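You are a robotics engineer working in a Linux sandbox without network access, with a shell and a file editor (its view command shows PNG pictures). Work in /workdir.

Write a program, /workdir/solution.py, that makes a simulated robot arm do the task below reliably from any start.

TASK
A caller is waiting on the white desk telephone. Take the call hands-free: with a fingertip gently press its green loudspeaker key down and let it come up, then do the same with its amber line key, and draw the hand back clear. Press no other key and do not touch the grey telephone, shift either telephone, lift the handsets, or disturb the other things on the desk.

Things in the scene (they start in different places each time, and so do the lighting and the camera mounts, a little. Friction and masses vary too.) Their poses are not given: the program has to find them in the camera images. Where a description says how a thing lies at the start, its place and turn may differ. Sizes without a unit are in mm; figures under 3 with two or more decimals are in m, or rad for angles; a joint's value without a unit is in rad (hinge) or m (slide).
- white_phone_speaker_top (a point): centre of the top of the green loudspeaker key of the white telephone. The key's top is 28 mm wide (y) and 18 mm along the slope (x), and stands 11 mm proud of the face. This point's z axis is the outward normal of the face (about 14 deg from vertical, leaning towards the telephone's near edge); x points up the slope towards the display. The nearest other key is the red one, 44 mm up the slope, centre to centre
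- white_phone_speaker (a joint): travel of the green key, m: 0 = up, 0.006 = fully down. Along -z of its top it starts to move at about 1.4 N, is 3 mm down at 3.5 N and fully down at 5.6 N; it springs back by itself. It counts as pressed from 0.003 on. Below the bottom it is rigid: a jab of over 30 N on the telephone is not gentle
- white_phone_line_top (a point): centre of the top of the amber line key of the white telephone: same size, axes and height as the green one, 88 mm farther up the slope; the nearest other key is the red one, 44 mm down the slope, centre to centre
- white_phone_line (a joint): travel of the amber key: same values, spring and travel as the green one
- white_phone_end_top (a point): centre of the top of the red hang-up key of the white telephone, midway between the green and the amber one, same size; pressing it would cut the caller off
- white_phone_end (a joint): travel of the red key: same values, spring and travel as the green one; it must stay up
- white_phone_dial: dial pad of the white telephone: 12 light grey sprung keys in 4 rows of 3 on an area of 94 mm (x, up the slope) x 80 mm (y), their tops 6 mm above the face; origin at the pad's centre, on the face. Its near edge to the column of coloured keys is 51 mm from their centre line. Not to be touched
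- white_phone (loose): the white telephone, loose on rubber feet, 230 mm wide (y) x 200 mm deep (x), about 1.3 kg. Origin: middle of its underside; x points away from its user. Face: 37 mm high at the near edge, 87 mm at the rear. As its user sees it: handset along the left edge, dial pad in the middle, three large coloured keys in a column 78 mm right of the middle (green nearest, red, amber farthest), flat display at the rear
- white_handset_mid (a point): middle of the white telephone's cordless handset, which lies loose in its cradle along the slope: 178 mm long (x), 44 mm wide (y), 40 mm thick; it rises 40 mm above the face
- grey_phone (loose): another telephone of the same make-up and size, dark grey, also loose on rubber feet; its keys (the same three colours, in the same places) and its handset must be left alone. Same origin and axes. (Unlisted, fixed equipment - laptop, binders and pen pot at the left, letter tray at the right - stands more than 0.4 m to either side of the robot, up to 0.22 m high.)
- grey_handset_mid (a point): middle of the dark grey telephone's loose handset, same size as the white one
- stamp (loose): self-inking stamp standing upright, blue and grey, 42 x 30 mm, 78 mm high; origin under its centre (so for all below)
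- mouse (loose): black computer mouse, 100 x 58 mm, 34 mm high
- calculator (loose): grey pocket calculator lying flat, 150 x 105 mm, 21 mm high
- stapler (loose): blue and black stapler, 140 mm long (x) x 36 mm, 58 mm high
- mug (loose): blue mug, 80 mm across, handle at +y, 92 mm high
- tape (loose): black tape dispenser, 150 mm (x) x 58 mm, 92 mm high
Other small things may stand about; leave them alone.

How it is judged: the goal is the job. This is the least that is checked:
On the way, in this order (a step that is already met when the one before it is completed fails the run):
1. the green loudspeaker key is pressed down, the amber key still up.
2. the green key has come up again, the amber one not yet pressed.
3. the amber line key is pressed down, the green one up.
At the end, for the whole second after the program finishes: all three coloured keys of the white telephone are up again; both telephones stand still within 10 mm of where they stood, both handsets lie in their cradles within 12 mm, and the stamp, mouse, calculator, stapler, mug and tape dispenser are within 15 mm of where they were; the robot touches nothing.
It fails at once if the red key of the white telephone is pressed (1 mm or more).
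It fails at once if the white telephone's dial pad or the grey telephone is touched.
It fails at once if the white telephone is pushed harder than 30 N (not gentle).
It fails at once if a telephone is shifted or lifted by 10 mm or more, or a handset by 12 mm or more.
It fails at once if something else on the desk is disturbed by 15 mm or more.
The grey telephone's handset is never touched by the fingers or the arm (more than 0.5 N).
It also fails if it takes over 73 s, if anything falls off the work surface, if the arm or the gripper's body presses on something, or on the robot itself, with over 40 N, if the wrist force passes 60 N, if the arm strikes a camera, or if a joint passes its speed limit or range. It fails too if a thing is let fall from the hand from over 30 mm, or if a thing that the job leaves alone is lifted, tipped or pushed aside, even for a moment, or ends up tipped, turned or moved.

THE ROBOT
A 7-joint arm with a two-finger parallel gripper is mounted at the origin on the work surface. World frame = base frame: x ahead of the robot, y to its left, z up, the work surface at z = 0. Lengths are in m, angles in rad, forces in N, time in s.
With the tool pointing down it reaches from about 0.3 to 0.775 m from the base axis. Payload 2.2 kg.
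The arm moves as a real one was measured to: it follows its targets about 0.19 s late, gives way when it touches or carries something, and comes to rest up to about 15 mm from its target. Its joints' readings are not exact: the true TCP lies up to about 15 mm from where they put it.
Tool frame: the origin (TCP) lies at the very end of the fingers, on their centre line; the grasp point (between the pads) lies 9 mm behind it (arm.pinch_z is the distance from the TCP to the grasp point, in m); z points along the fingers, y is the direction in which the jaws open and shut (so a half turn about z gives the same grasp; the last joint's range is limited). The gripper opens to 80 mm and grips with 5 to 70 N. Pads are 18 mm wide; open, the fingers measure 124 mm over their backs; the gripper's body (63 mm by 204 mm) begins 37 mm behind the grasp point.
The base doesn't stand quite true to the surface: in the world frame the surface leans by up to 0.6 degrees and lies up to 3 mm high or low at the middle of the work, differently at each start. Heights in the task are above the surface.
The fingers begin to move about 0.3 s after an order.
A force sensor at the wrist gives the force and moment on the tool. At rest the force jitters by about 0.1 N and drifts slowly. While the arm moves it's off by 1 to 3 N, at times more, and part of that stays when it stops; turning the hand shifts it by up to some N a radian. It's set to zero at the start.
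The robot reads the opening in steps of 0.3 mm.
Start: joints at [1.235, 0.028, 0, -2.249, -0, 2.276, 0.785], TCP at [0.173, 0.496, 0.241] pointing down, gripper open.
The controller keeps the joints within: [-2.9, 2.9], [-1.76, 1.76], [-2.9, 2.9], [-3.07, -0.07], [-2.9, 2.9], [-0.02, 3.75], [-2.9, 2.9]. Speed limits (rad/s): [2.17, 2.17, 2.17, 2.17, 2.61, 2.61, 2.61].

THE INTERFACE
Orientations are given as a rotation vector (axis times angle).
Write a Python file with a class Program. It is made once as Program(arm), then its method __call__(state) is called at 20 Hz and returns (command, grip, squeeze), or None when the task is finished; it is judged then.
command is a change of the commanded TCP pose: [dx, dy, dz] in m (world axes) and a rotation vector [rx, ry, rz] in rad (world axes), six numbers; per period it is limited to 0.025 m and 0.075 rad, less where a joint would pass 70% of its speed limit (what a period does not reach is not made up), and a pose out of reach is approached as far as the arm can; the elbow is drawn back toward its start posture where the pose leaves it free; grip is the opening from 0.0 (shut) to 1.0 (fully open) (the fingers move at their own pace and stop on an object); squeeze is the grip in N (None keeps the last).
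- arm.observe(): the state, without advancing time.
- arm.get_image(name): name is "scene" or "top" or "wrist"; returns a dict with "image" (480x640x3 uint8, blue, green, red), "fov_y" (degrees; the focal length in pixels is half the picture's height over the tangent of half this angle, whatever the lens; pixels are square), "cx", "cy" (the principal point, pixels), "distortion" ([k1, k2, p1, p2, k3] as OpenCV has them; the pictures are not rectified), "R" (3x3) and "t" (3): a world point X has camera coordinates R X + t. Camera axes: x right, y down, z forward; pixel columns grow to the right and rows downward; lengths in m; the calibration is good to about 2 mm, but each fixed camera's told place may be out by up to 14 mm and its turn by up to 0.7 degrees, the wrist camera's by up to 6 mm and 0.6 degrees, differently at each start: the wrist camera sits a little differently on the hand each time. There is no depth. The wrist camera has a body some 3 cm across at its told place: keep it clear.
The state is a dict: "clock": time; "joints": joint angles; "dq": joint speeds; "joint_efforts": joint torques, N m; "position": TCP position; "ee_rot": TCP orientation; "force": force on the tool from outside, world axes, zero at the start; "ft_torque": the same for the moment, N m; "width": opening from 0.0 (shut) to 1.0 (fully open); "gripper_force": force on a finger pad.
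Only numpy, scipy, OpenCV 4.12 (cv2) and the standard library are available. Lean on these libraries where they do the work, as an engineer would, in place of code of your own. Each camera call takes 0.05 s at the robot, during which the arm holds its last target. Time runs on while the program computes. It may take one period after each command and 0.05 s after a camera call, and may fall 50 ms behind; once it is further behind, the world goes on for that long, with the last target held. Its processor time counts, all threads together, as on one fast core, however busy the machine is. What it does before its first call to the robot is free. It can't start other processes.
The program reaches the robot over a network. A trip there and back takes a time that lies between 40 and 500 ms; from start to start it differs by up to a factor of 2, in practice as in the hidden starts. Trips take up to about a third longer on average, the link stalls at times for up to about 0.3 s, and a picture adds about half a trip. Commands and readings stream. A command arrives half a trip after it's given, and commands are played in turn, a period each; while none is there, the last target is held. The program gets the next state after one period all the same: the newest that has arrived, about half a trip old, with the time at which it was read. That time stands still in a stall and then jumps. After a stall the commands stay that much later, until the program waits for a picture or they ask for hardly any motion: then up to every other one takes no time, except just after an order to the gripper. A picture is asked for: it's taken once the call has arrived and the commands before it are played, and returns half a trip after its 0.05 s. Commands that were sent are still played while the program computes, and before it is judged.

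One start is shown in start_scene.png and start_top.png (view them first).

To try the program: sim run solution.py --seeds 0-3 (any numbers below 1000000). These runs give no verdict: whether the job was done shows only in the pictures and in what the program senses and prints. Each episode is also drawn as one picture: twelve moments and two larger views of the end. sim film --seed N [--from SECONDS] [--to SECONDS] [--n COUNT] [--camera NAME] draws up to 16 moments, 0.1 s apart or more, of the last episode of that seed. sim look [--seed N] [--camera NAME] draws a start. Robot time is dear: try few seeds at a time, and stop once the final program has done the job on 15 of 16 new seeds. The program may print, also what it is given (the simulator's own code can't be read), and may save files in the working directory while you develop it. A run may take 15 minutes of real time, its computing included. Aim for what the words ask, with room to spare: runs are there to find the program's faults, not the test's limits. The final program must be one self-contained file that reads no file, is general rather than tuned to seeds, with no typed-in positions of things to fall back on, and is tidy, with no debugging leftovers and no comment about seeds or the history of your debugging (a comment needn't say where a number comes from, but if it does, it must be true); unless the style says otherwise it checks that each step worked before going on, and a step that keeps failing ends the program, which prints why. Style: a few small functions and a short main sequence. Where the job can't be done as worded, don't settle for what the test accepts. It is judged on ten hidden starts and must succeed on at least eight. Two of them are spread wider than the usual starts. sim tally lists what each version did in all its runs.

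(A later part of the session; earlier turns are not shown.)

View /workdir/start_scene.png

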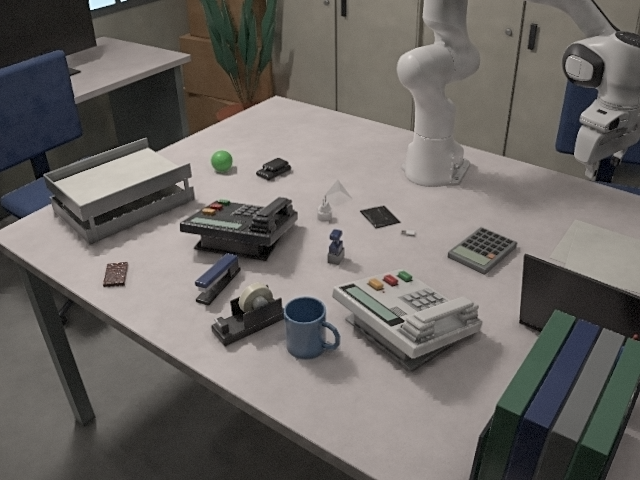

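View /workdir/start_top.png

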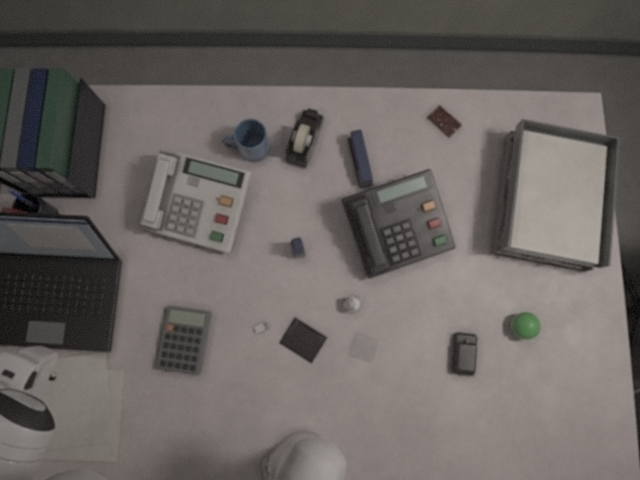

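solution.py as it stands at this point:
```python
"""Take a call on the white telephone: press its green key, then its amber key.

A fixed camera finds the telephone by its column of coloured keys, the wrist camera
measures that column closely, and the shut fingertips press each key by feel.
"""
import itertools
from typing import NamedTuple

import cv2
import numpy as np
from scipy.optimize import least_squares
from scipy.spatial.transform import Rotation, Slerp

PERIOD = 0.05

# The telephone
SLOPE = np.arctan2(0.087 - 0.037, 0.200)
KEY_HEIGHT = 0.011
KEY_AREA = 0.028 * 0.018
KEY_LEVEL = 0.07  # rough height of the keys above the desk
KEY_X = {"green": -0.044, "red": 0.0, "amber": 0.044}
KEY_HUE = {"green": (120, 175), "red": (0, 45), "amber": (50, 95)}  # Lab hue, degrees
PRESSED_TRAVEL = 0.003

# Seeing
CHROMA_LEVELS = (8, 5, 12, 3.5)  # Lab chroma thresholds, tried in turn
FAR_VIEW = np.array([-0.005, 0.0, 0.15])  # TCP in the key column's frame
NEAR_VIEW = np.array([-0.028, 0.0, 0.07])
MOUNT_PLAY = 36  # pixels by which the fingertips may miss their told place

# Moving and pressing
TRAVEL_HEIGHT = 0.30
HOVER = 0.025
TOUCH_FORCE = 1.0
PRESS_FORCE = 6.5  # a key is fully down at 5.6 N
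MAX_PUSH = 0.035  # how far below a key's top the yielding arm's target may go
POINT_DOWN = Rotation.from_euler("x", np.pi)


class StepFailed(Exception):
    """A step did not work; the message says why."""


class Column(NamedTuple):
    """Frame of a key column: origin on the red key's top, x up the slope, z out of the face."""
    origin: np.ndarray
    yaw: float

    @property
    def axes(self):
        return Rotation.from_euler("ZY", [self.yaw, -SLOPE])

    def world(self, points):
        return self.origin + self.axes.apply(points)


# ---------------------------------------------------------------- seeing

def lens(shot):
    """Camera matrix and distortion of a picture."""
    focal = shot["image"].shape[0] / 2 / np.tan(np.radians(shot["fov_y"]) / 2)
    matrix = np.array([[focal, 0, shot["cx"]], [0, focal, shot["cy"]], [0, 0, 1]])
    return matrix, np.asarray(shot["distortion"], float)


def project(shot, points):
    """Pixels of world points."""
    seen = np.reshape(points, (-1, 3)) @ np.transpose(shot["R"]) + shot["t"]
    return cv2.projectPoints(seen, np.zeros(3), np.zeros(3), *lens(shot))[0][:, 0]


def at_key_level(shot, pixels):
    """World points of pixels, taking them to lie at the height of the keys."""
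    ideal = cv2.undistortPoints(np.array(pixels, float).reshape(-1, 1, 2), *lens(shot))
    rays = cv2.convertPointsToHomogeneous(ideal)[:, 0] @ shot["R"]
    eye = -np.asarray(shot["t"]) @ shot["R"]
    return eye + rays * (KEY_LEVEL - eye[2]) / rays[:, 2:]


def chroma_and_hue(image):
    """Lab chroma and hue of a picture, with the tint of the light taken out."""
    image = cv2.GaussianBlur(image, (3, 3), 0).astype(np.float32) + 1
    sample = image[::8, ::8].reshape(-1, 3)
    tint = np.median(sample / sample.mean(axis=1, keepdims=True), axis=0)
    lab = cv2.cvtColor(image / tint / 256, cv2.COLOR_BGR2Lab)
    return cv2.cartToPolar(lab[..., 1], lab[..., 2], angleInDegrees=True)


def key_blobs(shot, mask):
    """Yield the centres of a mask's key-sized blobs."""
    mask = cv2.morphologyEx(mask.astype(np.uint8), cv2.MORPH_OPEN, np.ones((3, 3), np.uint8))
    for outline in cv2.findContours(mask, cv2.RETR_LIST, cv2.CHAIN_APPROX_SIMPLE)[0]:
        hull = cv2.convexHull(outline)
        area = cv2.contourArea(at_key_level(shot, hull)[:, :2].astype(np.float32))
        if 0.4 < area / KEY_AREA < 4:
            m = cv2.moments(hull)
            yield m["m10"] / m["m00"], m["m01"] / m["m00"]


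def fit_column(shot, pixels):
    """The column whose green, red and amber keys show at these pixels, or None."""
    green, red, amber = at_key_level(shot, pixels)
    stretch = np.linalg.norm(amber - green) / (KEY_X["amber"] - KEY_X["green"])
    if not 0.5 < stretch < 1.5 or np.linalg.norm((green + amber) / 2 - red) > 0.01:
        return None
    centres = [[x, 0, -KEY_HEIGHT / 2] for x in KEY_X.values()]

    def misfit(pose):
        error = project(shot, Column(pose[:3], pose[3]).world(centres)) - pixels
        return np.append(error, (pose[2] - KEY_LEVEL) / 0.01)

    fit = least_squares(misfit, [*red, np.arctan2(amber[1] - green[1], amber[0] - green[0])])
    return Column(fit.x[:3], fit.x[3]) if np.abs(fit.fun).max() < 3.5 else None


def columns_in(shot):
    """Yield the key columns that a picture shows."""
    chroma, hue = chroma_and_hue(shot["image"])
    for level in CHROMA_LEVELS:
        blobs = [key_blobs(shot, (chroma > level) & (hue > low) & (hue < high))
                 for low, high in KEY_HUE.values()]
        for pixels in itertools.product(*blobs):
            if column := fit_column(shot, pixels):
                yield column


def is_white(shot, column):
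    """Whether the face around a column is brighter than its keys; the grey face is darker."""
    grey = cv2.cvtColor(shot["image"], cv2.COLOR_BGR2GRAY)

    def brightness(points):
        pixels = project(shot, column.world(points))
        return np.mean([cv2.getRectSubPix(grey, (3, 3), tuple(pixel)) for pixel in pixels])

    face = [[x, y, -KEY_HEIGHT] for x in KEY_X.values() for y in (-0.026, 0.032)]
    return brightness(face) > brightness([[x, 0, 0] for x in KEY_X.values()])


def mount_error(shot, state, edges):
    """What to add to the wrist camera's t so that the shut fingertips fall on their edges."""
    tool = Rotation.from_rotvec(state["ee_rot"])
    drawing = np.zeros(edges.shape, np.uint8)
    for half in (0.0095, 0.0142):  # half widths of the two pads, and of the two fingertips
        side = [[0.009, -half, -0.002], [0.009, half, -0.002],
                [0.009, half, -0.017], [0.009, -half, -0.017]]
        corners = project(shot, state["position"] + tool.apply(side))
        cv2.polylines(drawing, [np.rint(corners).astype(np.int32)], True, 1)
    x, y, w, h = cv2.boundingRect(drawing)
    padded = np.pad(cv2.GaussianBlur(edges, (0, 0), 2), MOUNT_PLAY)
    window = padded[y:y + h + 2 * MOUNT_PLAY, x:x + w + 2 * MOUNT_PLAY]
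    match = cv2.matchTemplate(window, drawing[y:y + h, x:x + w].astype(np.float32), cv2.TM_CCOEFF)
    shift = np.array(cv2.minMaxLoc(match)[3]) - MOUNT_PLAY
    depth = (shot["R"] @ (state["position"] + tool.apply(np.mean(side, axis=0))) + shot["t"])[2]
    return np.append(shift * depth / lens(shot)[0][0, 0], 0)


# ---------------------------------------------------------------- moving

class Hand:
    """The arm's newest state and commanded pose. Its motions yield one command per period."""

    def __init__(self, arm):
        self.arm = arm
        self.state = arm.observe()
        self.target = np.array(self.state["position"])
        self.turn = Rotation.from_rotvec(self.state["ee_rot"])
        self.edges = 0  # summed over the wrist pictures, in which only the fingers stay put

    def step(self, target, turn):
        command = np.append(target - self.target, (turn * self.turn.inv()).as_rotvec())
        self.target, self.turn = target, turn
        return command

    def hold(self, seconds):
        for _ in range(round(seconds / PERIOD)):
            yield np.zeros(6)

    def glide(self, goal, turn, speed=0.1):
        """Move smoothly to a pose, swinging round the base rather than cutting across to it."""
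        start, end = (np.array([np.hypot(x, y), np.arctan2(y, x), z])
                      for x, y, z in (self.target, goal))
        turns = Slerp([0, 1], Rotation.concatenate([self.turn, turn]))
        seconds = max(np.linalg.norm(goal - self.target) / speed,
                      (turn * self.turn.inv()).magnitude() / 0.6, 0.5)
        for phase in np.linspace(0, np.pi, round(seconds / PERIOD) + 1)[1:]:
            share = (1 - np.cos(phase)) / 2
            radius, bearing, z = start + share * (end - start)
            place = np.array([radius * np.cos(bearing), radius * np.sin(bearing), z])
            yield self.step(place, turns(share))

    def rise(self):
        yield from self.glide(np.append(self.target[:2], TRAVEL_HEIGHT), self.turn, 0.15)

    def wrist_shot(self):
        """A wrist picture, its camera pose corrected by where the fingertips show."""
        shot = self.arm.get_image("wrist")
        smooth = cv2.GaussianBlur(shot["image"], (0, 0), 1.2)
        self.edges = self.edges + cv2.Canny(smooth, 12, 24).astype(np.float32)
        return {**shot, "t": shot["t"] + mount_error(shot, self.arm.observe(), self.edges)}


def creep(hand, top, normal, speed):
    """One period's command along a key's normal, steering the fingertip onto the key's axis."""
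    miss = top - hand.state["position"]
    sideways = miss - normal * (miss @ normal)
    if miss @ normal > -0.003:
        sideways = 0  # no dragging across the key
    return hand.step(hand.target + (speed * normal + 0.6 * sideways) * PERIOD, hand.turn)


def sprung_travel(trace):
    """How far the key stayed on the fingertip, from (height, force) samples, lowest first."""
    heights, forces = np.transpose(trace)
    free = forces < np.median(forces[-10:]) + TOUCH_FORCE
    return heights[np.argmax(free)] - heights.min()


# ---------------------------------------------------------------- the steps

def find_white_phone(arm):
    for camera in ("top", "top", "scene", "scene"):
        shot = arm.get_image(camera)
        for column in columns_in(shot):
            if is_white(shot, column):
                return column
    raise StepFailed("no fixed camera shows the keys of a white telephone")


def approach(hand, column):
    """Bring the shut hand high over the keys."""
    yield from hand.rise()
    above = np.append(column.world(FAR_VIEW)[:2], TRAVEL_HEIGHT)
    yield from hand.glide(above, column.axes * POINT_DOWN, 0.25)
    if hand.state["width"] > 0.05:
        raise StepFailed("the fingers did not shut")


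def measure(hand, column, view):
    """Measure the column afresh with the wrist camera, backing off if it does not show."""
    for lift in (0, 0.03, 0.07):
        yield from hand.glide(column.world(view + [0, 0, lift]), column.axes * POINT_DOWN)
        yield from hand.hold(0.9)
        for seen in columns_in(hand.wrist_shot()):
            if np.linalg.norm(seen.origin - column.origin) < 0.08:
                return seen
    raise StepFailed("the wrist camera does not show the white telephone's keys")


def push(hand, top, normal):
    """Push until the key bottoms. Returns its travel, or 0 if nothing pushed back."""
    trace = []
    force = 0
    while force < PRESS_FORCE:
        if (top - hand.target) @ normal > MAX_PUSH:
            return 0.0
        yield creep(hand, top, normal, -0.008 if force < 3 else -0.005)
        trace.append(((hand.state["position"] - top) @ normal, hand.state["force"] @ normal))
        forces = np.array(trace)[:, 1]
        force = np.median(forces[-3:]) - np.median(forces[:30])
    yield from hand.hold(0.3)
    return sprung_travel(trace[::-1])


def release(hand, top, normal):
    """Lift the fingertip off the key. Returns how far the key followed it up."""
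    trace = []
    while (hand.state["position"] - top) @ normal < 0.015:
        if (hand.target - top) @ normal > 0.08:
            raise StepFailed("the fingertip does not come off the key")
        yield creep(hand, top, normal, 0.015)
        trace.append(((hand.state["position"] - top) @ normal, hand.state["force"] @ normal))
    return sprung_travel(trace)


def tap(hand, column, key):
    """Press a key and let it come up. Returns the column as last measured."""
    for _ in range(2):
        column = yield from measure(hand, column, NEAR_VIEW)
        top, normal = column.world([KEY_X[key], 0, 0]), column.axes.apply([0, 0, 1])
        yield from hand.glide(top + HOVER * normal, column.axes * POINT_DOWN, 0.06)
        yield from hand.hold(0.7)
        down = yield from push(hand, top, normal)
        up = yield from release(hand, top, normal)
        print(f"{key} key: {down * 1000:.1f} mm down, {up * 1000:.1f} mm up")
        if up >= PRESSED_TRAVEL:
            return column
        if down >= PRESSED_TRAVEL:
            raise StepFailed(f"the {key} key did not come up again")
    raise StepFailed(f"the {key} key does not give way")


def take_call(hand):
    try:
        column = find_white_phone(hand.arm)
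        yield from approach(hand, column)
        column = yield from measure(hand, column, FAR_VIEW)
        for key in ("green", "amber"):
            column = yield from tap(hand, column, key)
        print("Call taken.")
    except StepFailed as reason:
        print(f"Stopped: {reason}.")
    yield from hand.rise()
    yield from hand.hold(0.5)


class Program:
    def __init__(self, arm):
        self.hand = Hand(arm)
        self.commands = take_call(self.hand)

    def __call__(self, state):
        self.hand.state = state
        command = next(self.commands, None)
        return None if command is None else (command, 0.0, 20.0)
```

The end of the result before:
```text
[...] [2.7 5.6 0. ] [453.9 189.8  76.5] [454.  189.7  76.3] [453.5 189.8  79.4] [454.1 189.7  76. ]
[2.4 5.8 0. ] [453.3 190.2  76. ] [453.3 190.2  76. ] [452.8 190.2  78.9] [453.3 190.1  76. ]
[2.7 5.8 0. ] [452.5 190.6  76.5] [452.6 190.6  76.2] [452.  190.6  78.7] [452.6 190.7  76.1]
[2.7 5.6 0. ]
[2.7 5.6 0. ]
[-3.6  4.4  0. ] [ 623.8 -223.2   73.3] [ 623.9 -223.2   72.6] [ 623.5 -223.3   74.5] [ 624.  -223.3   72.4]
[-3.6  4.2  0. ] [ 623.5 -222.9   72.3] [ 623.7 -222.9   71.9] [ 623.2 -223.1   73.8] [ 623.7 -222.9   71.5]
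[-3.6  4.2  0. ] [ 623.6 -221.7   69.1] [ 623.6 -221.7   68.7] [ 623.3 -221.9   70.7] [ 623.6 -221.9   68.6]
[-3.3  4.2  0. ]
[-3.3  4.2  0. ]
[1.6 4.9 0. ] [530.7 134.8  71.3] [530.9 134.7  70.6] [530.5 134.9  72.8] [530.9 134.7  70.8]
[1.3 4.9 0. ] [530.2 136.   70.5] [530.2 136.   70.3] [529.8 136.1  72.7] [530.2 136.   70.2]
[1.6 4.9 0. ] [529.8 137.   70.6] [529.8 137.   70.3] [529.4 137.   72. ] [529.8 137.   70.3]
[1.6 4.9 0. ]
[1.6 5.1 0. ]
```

```bash
cd /workdir; sed -i 's/CHROMA_LEVELS = (8, 5, 12, 3.5)/CHROMA_LEVELS = (6, 9, 4, 13)/' solution.py
cat > tail.py <<'E'

import pickle,time
np.set_printoptions(precision=1,suppress=True)
_S=[];_T=[]
_ws=Hand.wrist_shot;_rel=release;_me=mount_error;_sp=sprung_travel;_push=push
def mount_error(a,b,c):
    e=_me(a,b,c);_S.append((a,b));print('t',round(b['clock'],1),'mount',e*1e3,[round(float(c.origin[2]*1e3),1) for c in columns_in(a)]);return e
def sprung_travel(t):
    _T.append(t);return _sp(t)
def release(hand,top,normal):
    print('bottom',round(hand.state['clock'],1),hand.turn.inv().apply(hand.state['position']-top)*1e3,'cmd',hand.turn.inv().apply(hand.target-top)*1e3,hand.turn.inv().apply(hand.state['force']))
    _S.append((hand.arm.get_image('wrist'),None))
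    return (yield from _rel(hand,top,normal))
_tc=take_call
def take_call(h):
    yield from _tc(h)
    n=f'd/r_{int(time.time()*1000)%10**8}.pkl';print(n);pickle.dump((_S,_T),open(n,'wb'))
E
cat solution.py tail.py > dbg.py; sim run dbg.py --seeds 3-6 | tee out.txt
cat > t5.py <<'E'
import re,pickle,cv2,numpy as np
rows=[]
for f in re.findall(r'd/r_\d+.pkl',open('out.txt').read()):
    S,T=pickle.load(open(f,'rb'))
    P=np.full((480,640,3),255,np.uint8)
    for k in range(-15,35,5): cv2.line(P,(200+k*12,0),(200+k*12,480),(200,200,200) if k else (0,0,0))
    for k in range(-2,14,2): cv2.line(P,(0,400-k*30),(640,400-k*30),(200,200,200) if k else (0,0,0))
    for t,c in zip(T,[(0,150,0),(200,200,0),(0,140,255),(0,0,200)]):
        t=np.array(t);cv2.polylines(P,[np.c_[200+t[:,0]*12e3,400-t[:,1]*30].astype(np.int32)],False,c,2)
    rows.append(np.hstack([s['image'] for s,b in S if b is None][:2]+[P]))
cv2.imwrite('m.png',cv2.resize(np.vstack(rows),None,fx=.75,fy=.75))
E
python3 t5.py
```

View /workdir/m.png

```text
seed 3: ran (39.97 s, 0.07 s of it while the program computed)
  peaks (forces smoothed over 0.04 s; joint_speed as a share of its limit): {'wrist_N': 11.36, 'joint_speed': 0.27}
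  printed:
    t 6.8 mount [0.  3.1 0. ] [68.4, 68.0, 68.2, 67.7]
    t 9.1 mount [0.2 3.1 0. ] [68.4, 68.6, 68.3, 68.9]
    bottom 17.3 [-0.2  0.1  8.8] cmd [ 1.2  4.4 23.4] [-1.7 -2.9 -7.8]
    green key: 7.7 mm down, 6.8 mm up
    t 23.6 mount [0.  2.9 0. ] [68.2, 67.9, 68.1, 68.5]
    bottom 32.4 [-0.3  0.1  7.3] cmd [ 2.1  4.3 22.7] [-1.2 -2.2 -7.1]
    amber key: 6.6 mm down, 6.6 mm up
    Call taken.
    d/r_88650575.pkl
seed 4: ran (35.65 s, 0.08 s of it while the program computed)
  peaks (forces smoothed over 0.04 s; joint_speed as a share of its limit): {'wrist_N': 9.7, 'joint_speed': 0.28}
  printed:
    t 5.2 mount [ 0.9 -1.6  0. ] [70.2, 70.9, 70.3, 69.3]
    t 7.5 mount [ 0.9 -1.6  0. ] [70.3, 70.9, 70.0, 72.4]
    bottom 14.8 [-0.   0.   4.1] cmd [ 3.1 -0.6 16. ] [-2.4 -0.6 -8.5]
    green key: 6.3 mm down, 6.5 mm up
    t 20.3 mount [ 1.1 -1.6  0. ] [69.9, 70.5, 69.9, 71.9]
    bottom 28.3 [-1.2  0.3  3.4] cmd [ 3.  -1.3 16.9] [-2.5 -0.5 -7.4]
    amber key: 6.4 mm down, 6.6 mm up
    Call taken.
    d/r_88648178.pkl
seed 5: ran (37.72 s, 0.07 s of it while the program computed)
  peaks (forces smoothed over 0.04 s; joint_speed as a share of its limit): {'wrist_N': 11.25, 'joint_speed': 0.32}
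  printed:
    t 6.4 mount [ 2.2 -3.6  0. ] [66.2, 66.6, 66.6, 67.8]
    t 8.8 mount [ 2.2 -3.3  0. ] [66.2, 66.5, 66.0, 68.1]
    bottom 16.2 [-0.5  0.5  6.3] cmd [ 1.6  3.3 16.8] [-2.8 -3.2 -8.1]
    green key: 6.5 mm down, 6.3 mm up
    t 21.8 mount [ 2.2 -3.1  0. ] [65.7, 66.1, 65.8, 68.0]
    bottom 30.2 [-0.4  0.7  5.1] cmd [ 3.3  2.2 19.7] [-3.3 -0.9 -8.5]
    amber key: 6.4 mm down, 5.8 mm up
    Call taken.
    d/r_88649286.pkl
seed 6: ran (38.54 s, 0.08 s of it while the program computed)
  peaks (forces smoothed over 0.04 s; joint_speed as a share of its limit): {'wrist_N': 11.45, 'joint_speed': 0.25}
  printed:
    t 5.8 mount [2.2 4.7 0. ] [78.8, 78.8, 78.7, 80.6]
    t 8.0 mount [2.2 4.7 0. ] [78.5, 78.7, 78.7, 81.3]
    bottom 15.9 [-1.1 -1.1  9.5] cmd [-0.1 -6.3 21.3] [-2.2  4.6 -8.8]
    green key: 6.2 mm down, 6.3 mm up
    t 22.2 mount [2.  4.7 0. ] [78.5, 78.8, 78.4, 81.2]
    bottom 31.0 [-1.2 -1.4  9.8] cmd [ 2.5 -4.6 23. ] [-2.3  2.2 -8. ]
    amber key: 6.1 mm down, 6.4 mm up
    Call taken.
    d/r_88650154.pkl
seed 3 drawn, picture: /workdir/pics/film_11_3.png
seed 4 drawn, picture: /workdir/pics/film_11_4.png
seed 5 drawn, picture: /workdir/pics/film_11_5.png
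seed 6 drawn, picture: /workdir/pics/film_11_6.png
4 run
```

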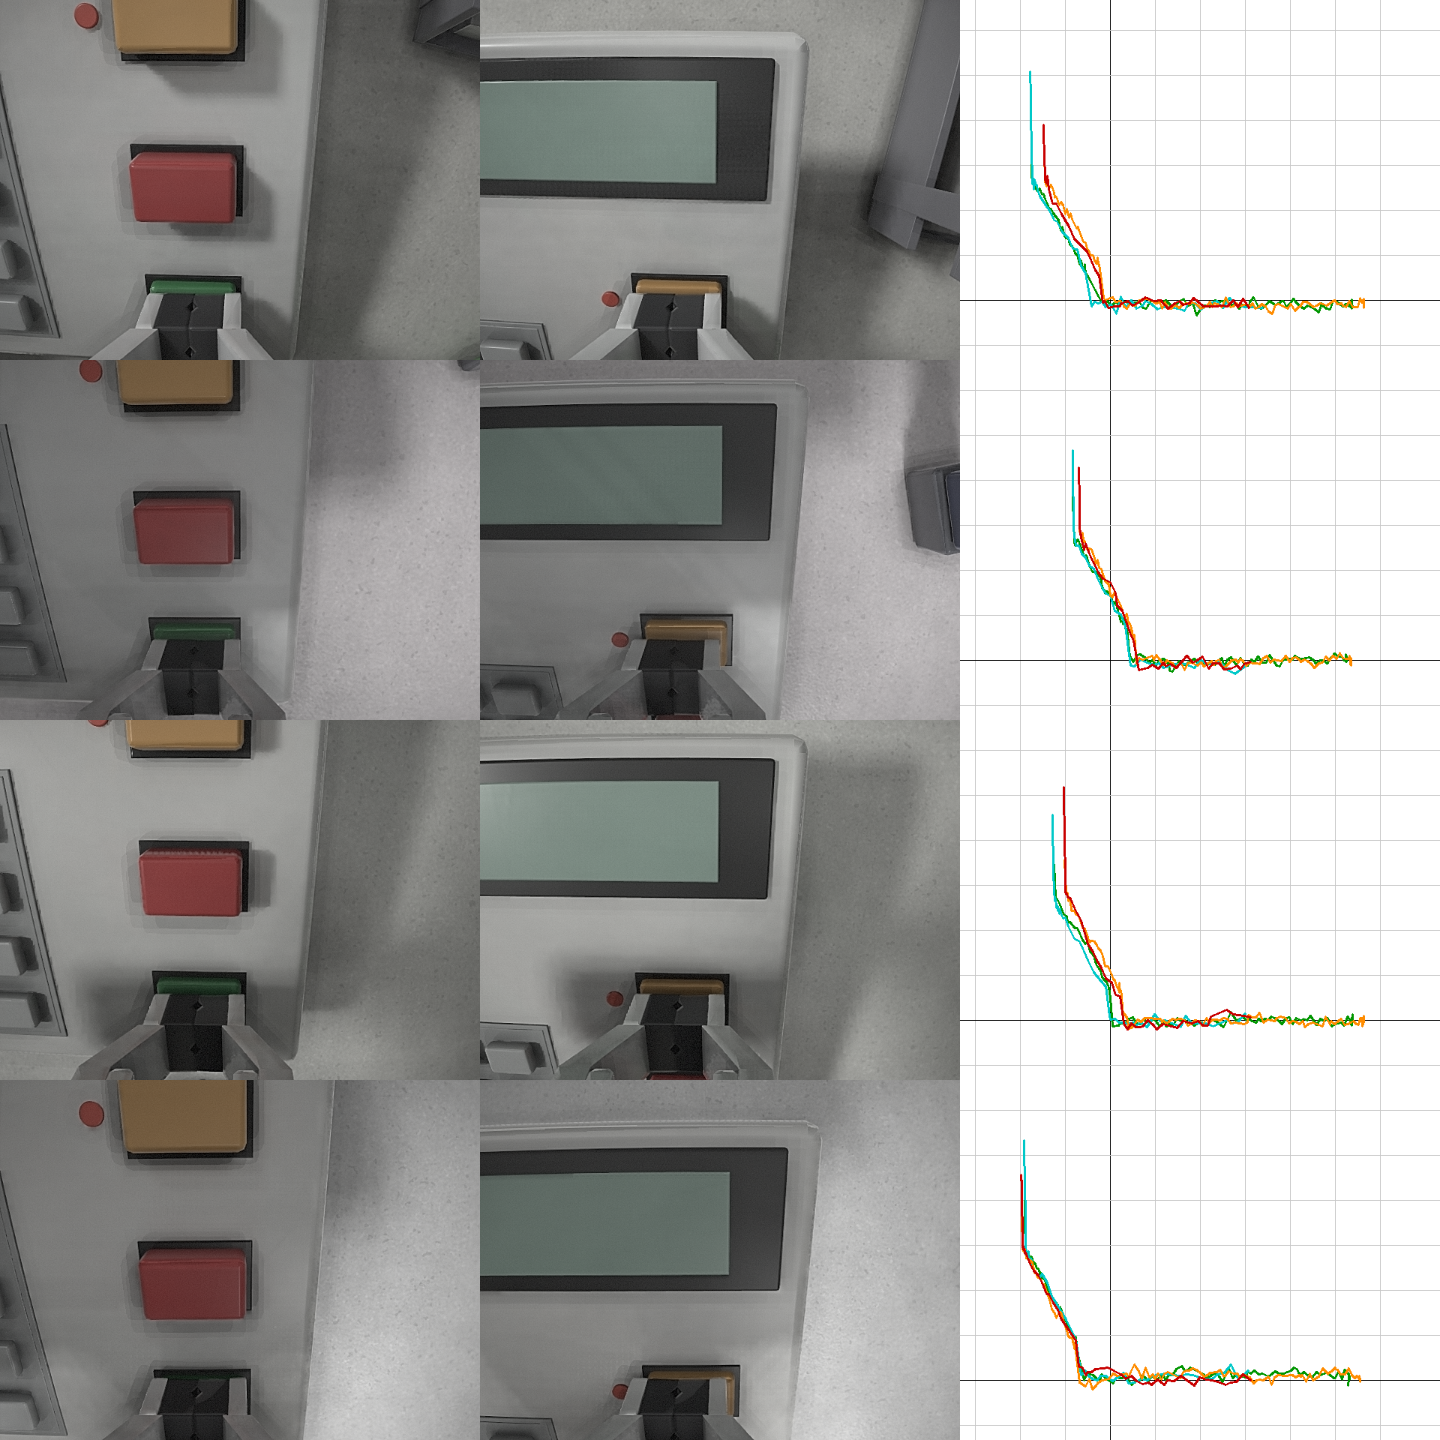

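```bash
cd /workdir; cat > t6.py <<'E'
import solution as S,numpy as np,cv2,pickle,glob
d=pickle.load(open(sorted(glob.glob('d/start*'))[1],'rb'))
a=cv2.resize(d['top']['image'][100:320,400:640],None,fx=4,fy=4,interpolation=cv2.INTER_CUBIC)
b=cv2.resize(d['scene']['image'][80:300,30:270],None,fx=4,fy=4,interpolation=cv2.INTER_CUBIC)
cv2.imwrite('m.png',np.hstack([a,b]))
E
python3 t6.py; sim film --seed 3 --from 17 --to 33 --n 2 --camera scene
```

View /workdir/m.png

```text
picture: /workdir/pics/part_1_3.png
```

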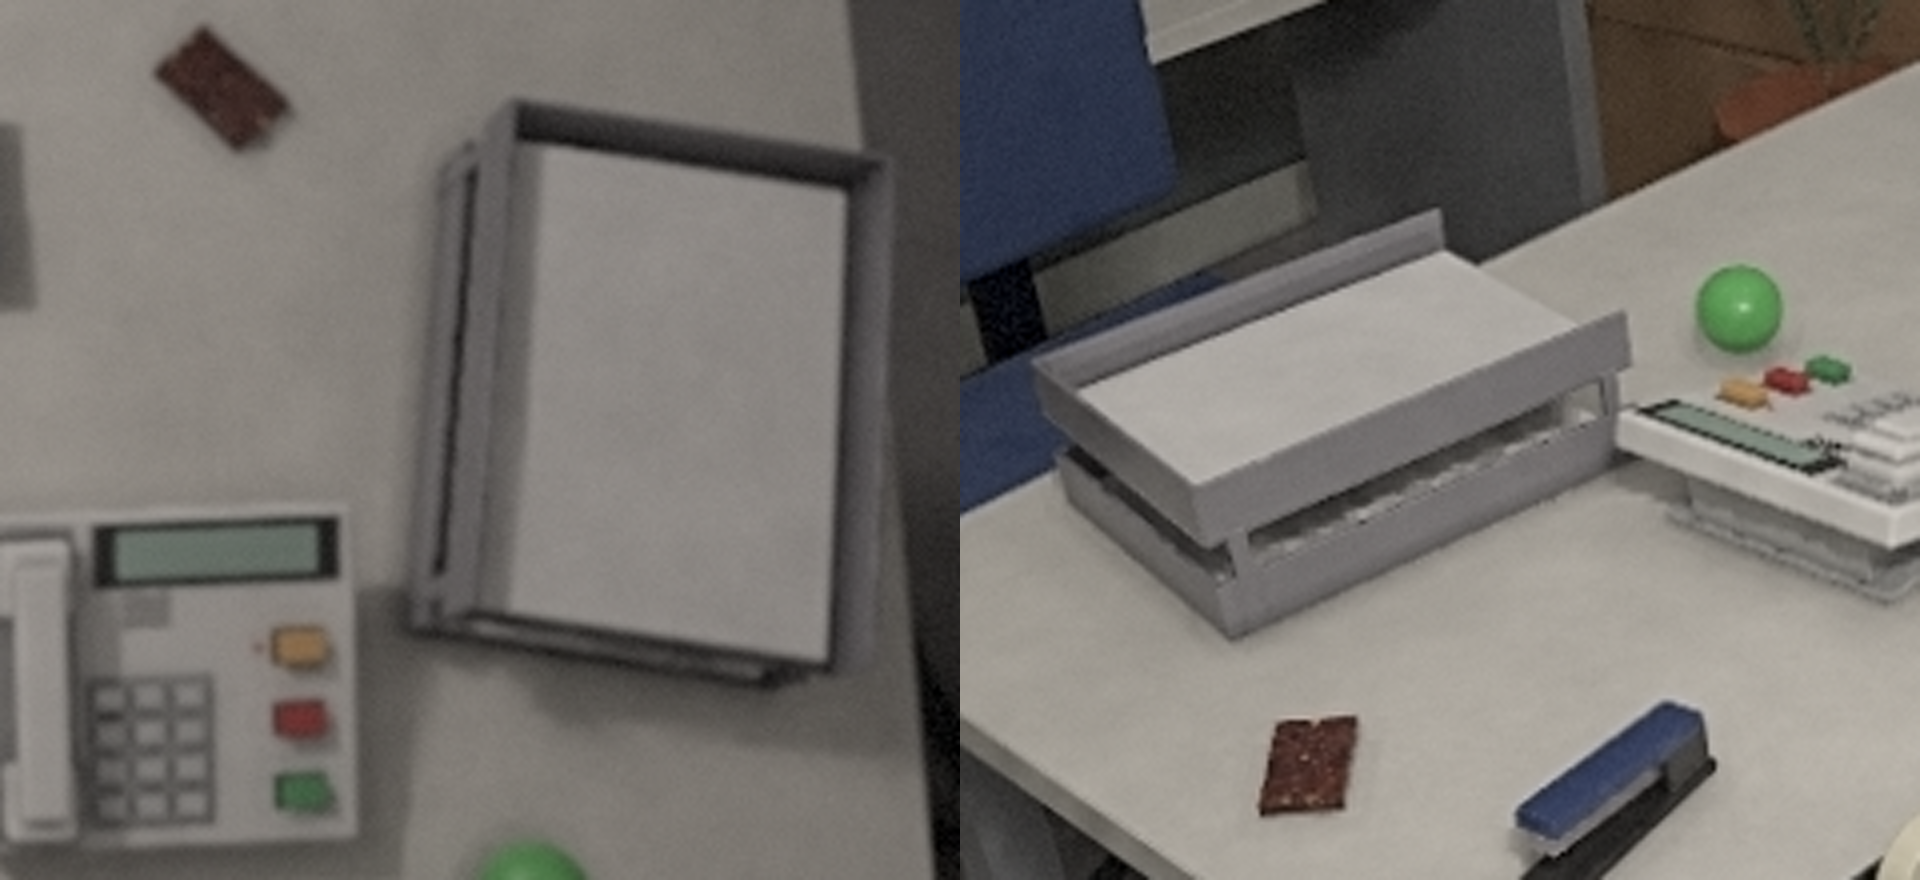

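```bash
cd /workdir; cat >> t6.py <<'E'
def tri(p,q):
    P=[];X=[]
    for sh,px in((d['top'],np.array(p)/4+[400,100]),(d['scene'],(np.array(q)-[960,0])/4+[30,80])):
        P.append(np.c_[sh['R'],sh['t']]);X.append(cv2.undistortPoints(px.reshape(1,1,2),*S.lens(sh)).reshape(2,1))
    x=cv2.triangulatePoints(*P,*X)[:,0];return (x[:3]/x[3]*1e3).round()
for n,p,q in[('farL',(515,100),(1197,490)),('farR',(888,160),(1035,360)),('nearL',(478,608),(1622,313)),('nearR',(865,668),(1438,210)),('foot',(440,175),(1235,638)),('amber',(300,648),(1745,388)),('green',(302,792),(1829,366))]: print(n,tri(p,q))
E
python3 t6.py
```

View /workdir/pics/part_1_3.png

```text
farL [ 801. -522.  105.]
farR [ 769. -756.  107.]
nearL [ 483. -483.   98.]
nearR [ 452. -714.  101.]
foot [ 799. -521.   -7.]
amber [ 464. -388.   61.]
green [ 378. -394.   38.]
```

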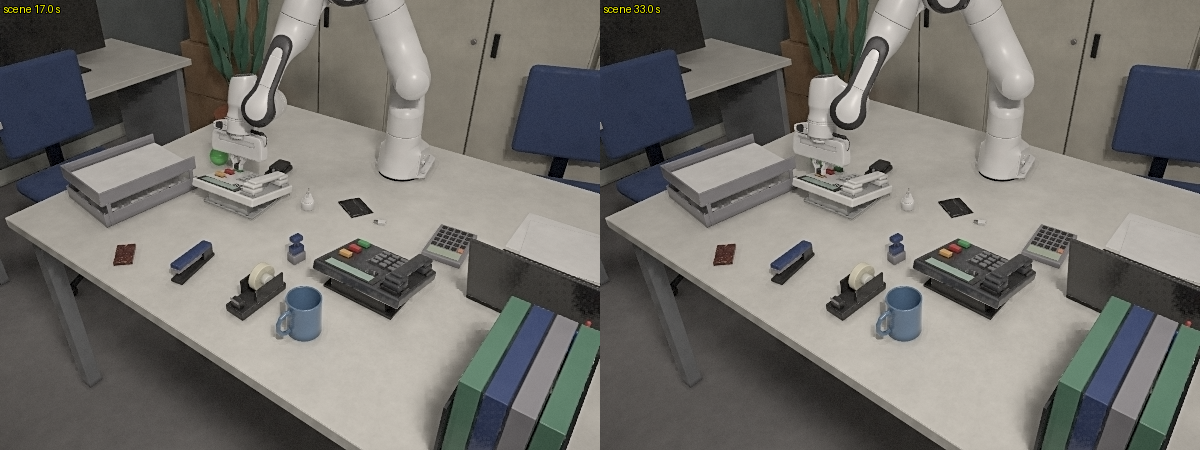

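```bash
cd /workdir; python3 - <<'E'
s=open('solution.py').read()
s=s.replace('POINT_DOWN = Rotation.from_euler("x", np.pi)\n','HAND_LEAN = np.radians(4)\n')
s=s.replace('column.axes * POINT_DOWN','column.hand_turn')
s=s.replace('''    def world(self, points):''','''    @property
    def hand_turn(self):
        """Tool orientation for these keys, the wrist camera over the dial pad.

        The gripper's long body lies along the column, so as not to overhang the telephone's
        side, and leans less than the face, so that its near end clears the things on the desk.
        """
        lean = Rotation.from_euler("ZY", [self.yaw, -HAND_LEAN])
        return lean * Rotation.from_euler("ZX", [np.pi / 2, np.pi])

    def world(self, points):''')
s=s.replace('[-0.005, 0.0, 0.15]','[0.0, -0.005, 0.15]').replace('[-0.028, 0.0, 0.07]','[0.0, -0.01, 0.07]')
s=s.replace("    yield from hand.hold(0.3)\n","")
open('solution.py','w').write(s)
t=open('tail.py').read()
t=t.replace("def release(hand,top,normal):\n","def release(hand,top,normal):\n    y=hand.turn.apply([1,0,0]);F=Rotation.from_matrix([np.cross(y,normal),y,normal])\n").replace("hand.turn.inv()","F")
open('tail.py','w').write(t)
E
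cat solution.py tail.py > dbg.py; sim run dbg.py --seeds 33,19,27,20 | tee out.txt; python3 t5.py
```

View /workdir/m.png

```text
seed 33: ran (39.52 s, 0.08 s of it while the program computed)
  peaks (forces smoothed over 0.04 s; joint_speed as a share of its limit): {'wrist_N': 9.08, 'joint_speed': 0.37}
  printed:
    t 6.8 mount [ 0.4 -2.9  0. ] [71.9, 72.3, 71.2, 72.7]
    t 9.1 mount [ 0.4 -2.9  0. ] [71.7, 72.1, 71.3, 72.8]
    bottom 17.4 [-1.4  0.8 -6.4] cmd [  2.   -3.8 -22.8] [-1.9  1.5  6.7]
    green key: 6.6 mm down, 6.1 mm up
    t 23.5 mount [ 0.7 -3.1  0. ] [71.4, 71.8, 71.1, 72.7]
    bottom 31.9 [-0.8  0.7 -6.5] cmd [  2.5  -2.6 -23.8] [-2.1  1.3  6.6]
    amber key: 6.8 mm down, 6.1 mm up
    Call taken.
    d/r_88749052.pkl
seed 19: ran (38.85 s, 0.07 s of it while the program computed)
  peaks (forces smoothed over 0.04 s; joint_speed as a share of its limit): {'wrist_N': 9.23, 'joint_speed': 0.27}
  printed:
    t 6.8 mount [-2.5  3.3  0. ] [71.0, 71.0, 71.2, 70.8]
    t 9.2 mount [-2.4  3.3  0. ] [70.5, 70.8, 70.4, 71.4]
    bottom 17.1 [-1.4 -0.2 -5.2] cmd [  3.2  -0.1 -21. ] [-2.1 -0.2  6.6]
    green key: 6.8 mm down, 5.7 mm up
    t 23.3 mount [-2.4  3.1  0. ] [70.2, 70.5, 70.1, 71.3]
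    bottom 31.4 [-0.9 -0.1 -4.4] cmd [  3.1  -1.7 -21.5] [-2.  -0.5  6.7]
    amber key: 6.2 mm down, 6.1 mm up
    Call taken.
    d/r_88749215.pkl
seed 27: ran (37.98 s, 0.13 s of it while the program computed)
  peaks (forces smoothed over 0.04 s; joint_speed as a share of its limit): {'wrist_N': 9.39, 'joint_speed': 0.31}
  printed:
    t 6.6 mount [3.8 1.1 0. ] [72.1, 73.0, 72.4, 73.2]
    t 9.1 mount [3.8 0.7 0. ] [72.1, 72.4, 72.0, 72.7]
    bottom 16.7 [-2.1  0.1 -3.3] cmd [  3.6  -0.6 -19.2] [-3.   0.1  6.9]
    green key: 6.5 mm down, 5.7 mm up
    t 22.9 mount [3.8 0.7 0. ] [71.9, 72.3, 71.8, 72.4]
    bottom 30.5 [-0.7 -0.  -2.3] cmd [  2.9   0.8 -18.3] [-2.8  0.3  7.1]
    amber key: 6.6 mm down, 5.9 mm up
    Call taken.
    d/r_88746914.pkl
seed 20: ran (39.17 s, 0.07 s of it while the program computed)
  peaks (forces smoothed over 0.04 s; joint_speed as a share of its limit): {'wrist_N': 9.06, 'joint_speed': 0.37}
  printed:
    t 6.7 mount [0.4 2.9 0. ] [77.3, 77.7, 76.6, 81.4]
    t 8.9 mount [0.2 3.1 0. ] [77.0, 77.8, 76.6, 78.6]
    bottom 17.1 [-1.   0.  -8.9] cmd [  1.5  -3.2 -23.5] [-1.4  1.4  7. ]
    green key: 6.5 mm down, 5.9 mm up
    t 23.3 mount [0.2 3.1 0. ] [77.0, 77.9, 76.3, 78.4]
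    bottom 31.6 [ 0.1  0.2 -7.9] cmd [  3.8  -2.6 -23.4] [-2.4  0.8  6.6]
    amber key: 7.3 mm down, 6.1 mm up
    Call taken.
    d/r_88748133.pkl
seed 19 drawn, picture: /workdir/pics/film_15_19.png
seed 20 drawn, picture: /workdir/pics/film_15_20.png
seed 27 drawn, picture: /workdir/pics/film_15_27.png
seed 33 drawn, picture: /workdir/pics/film_15_33.png
4 run
```

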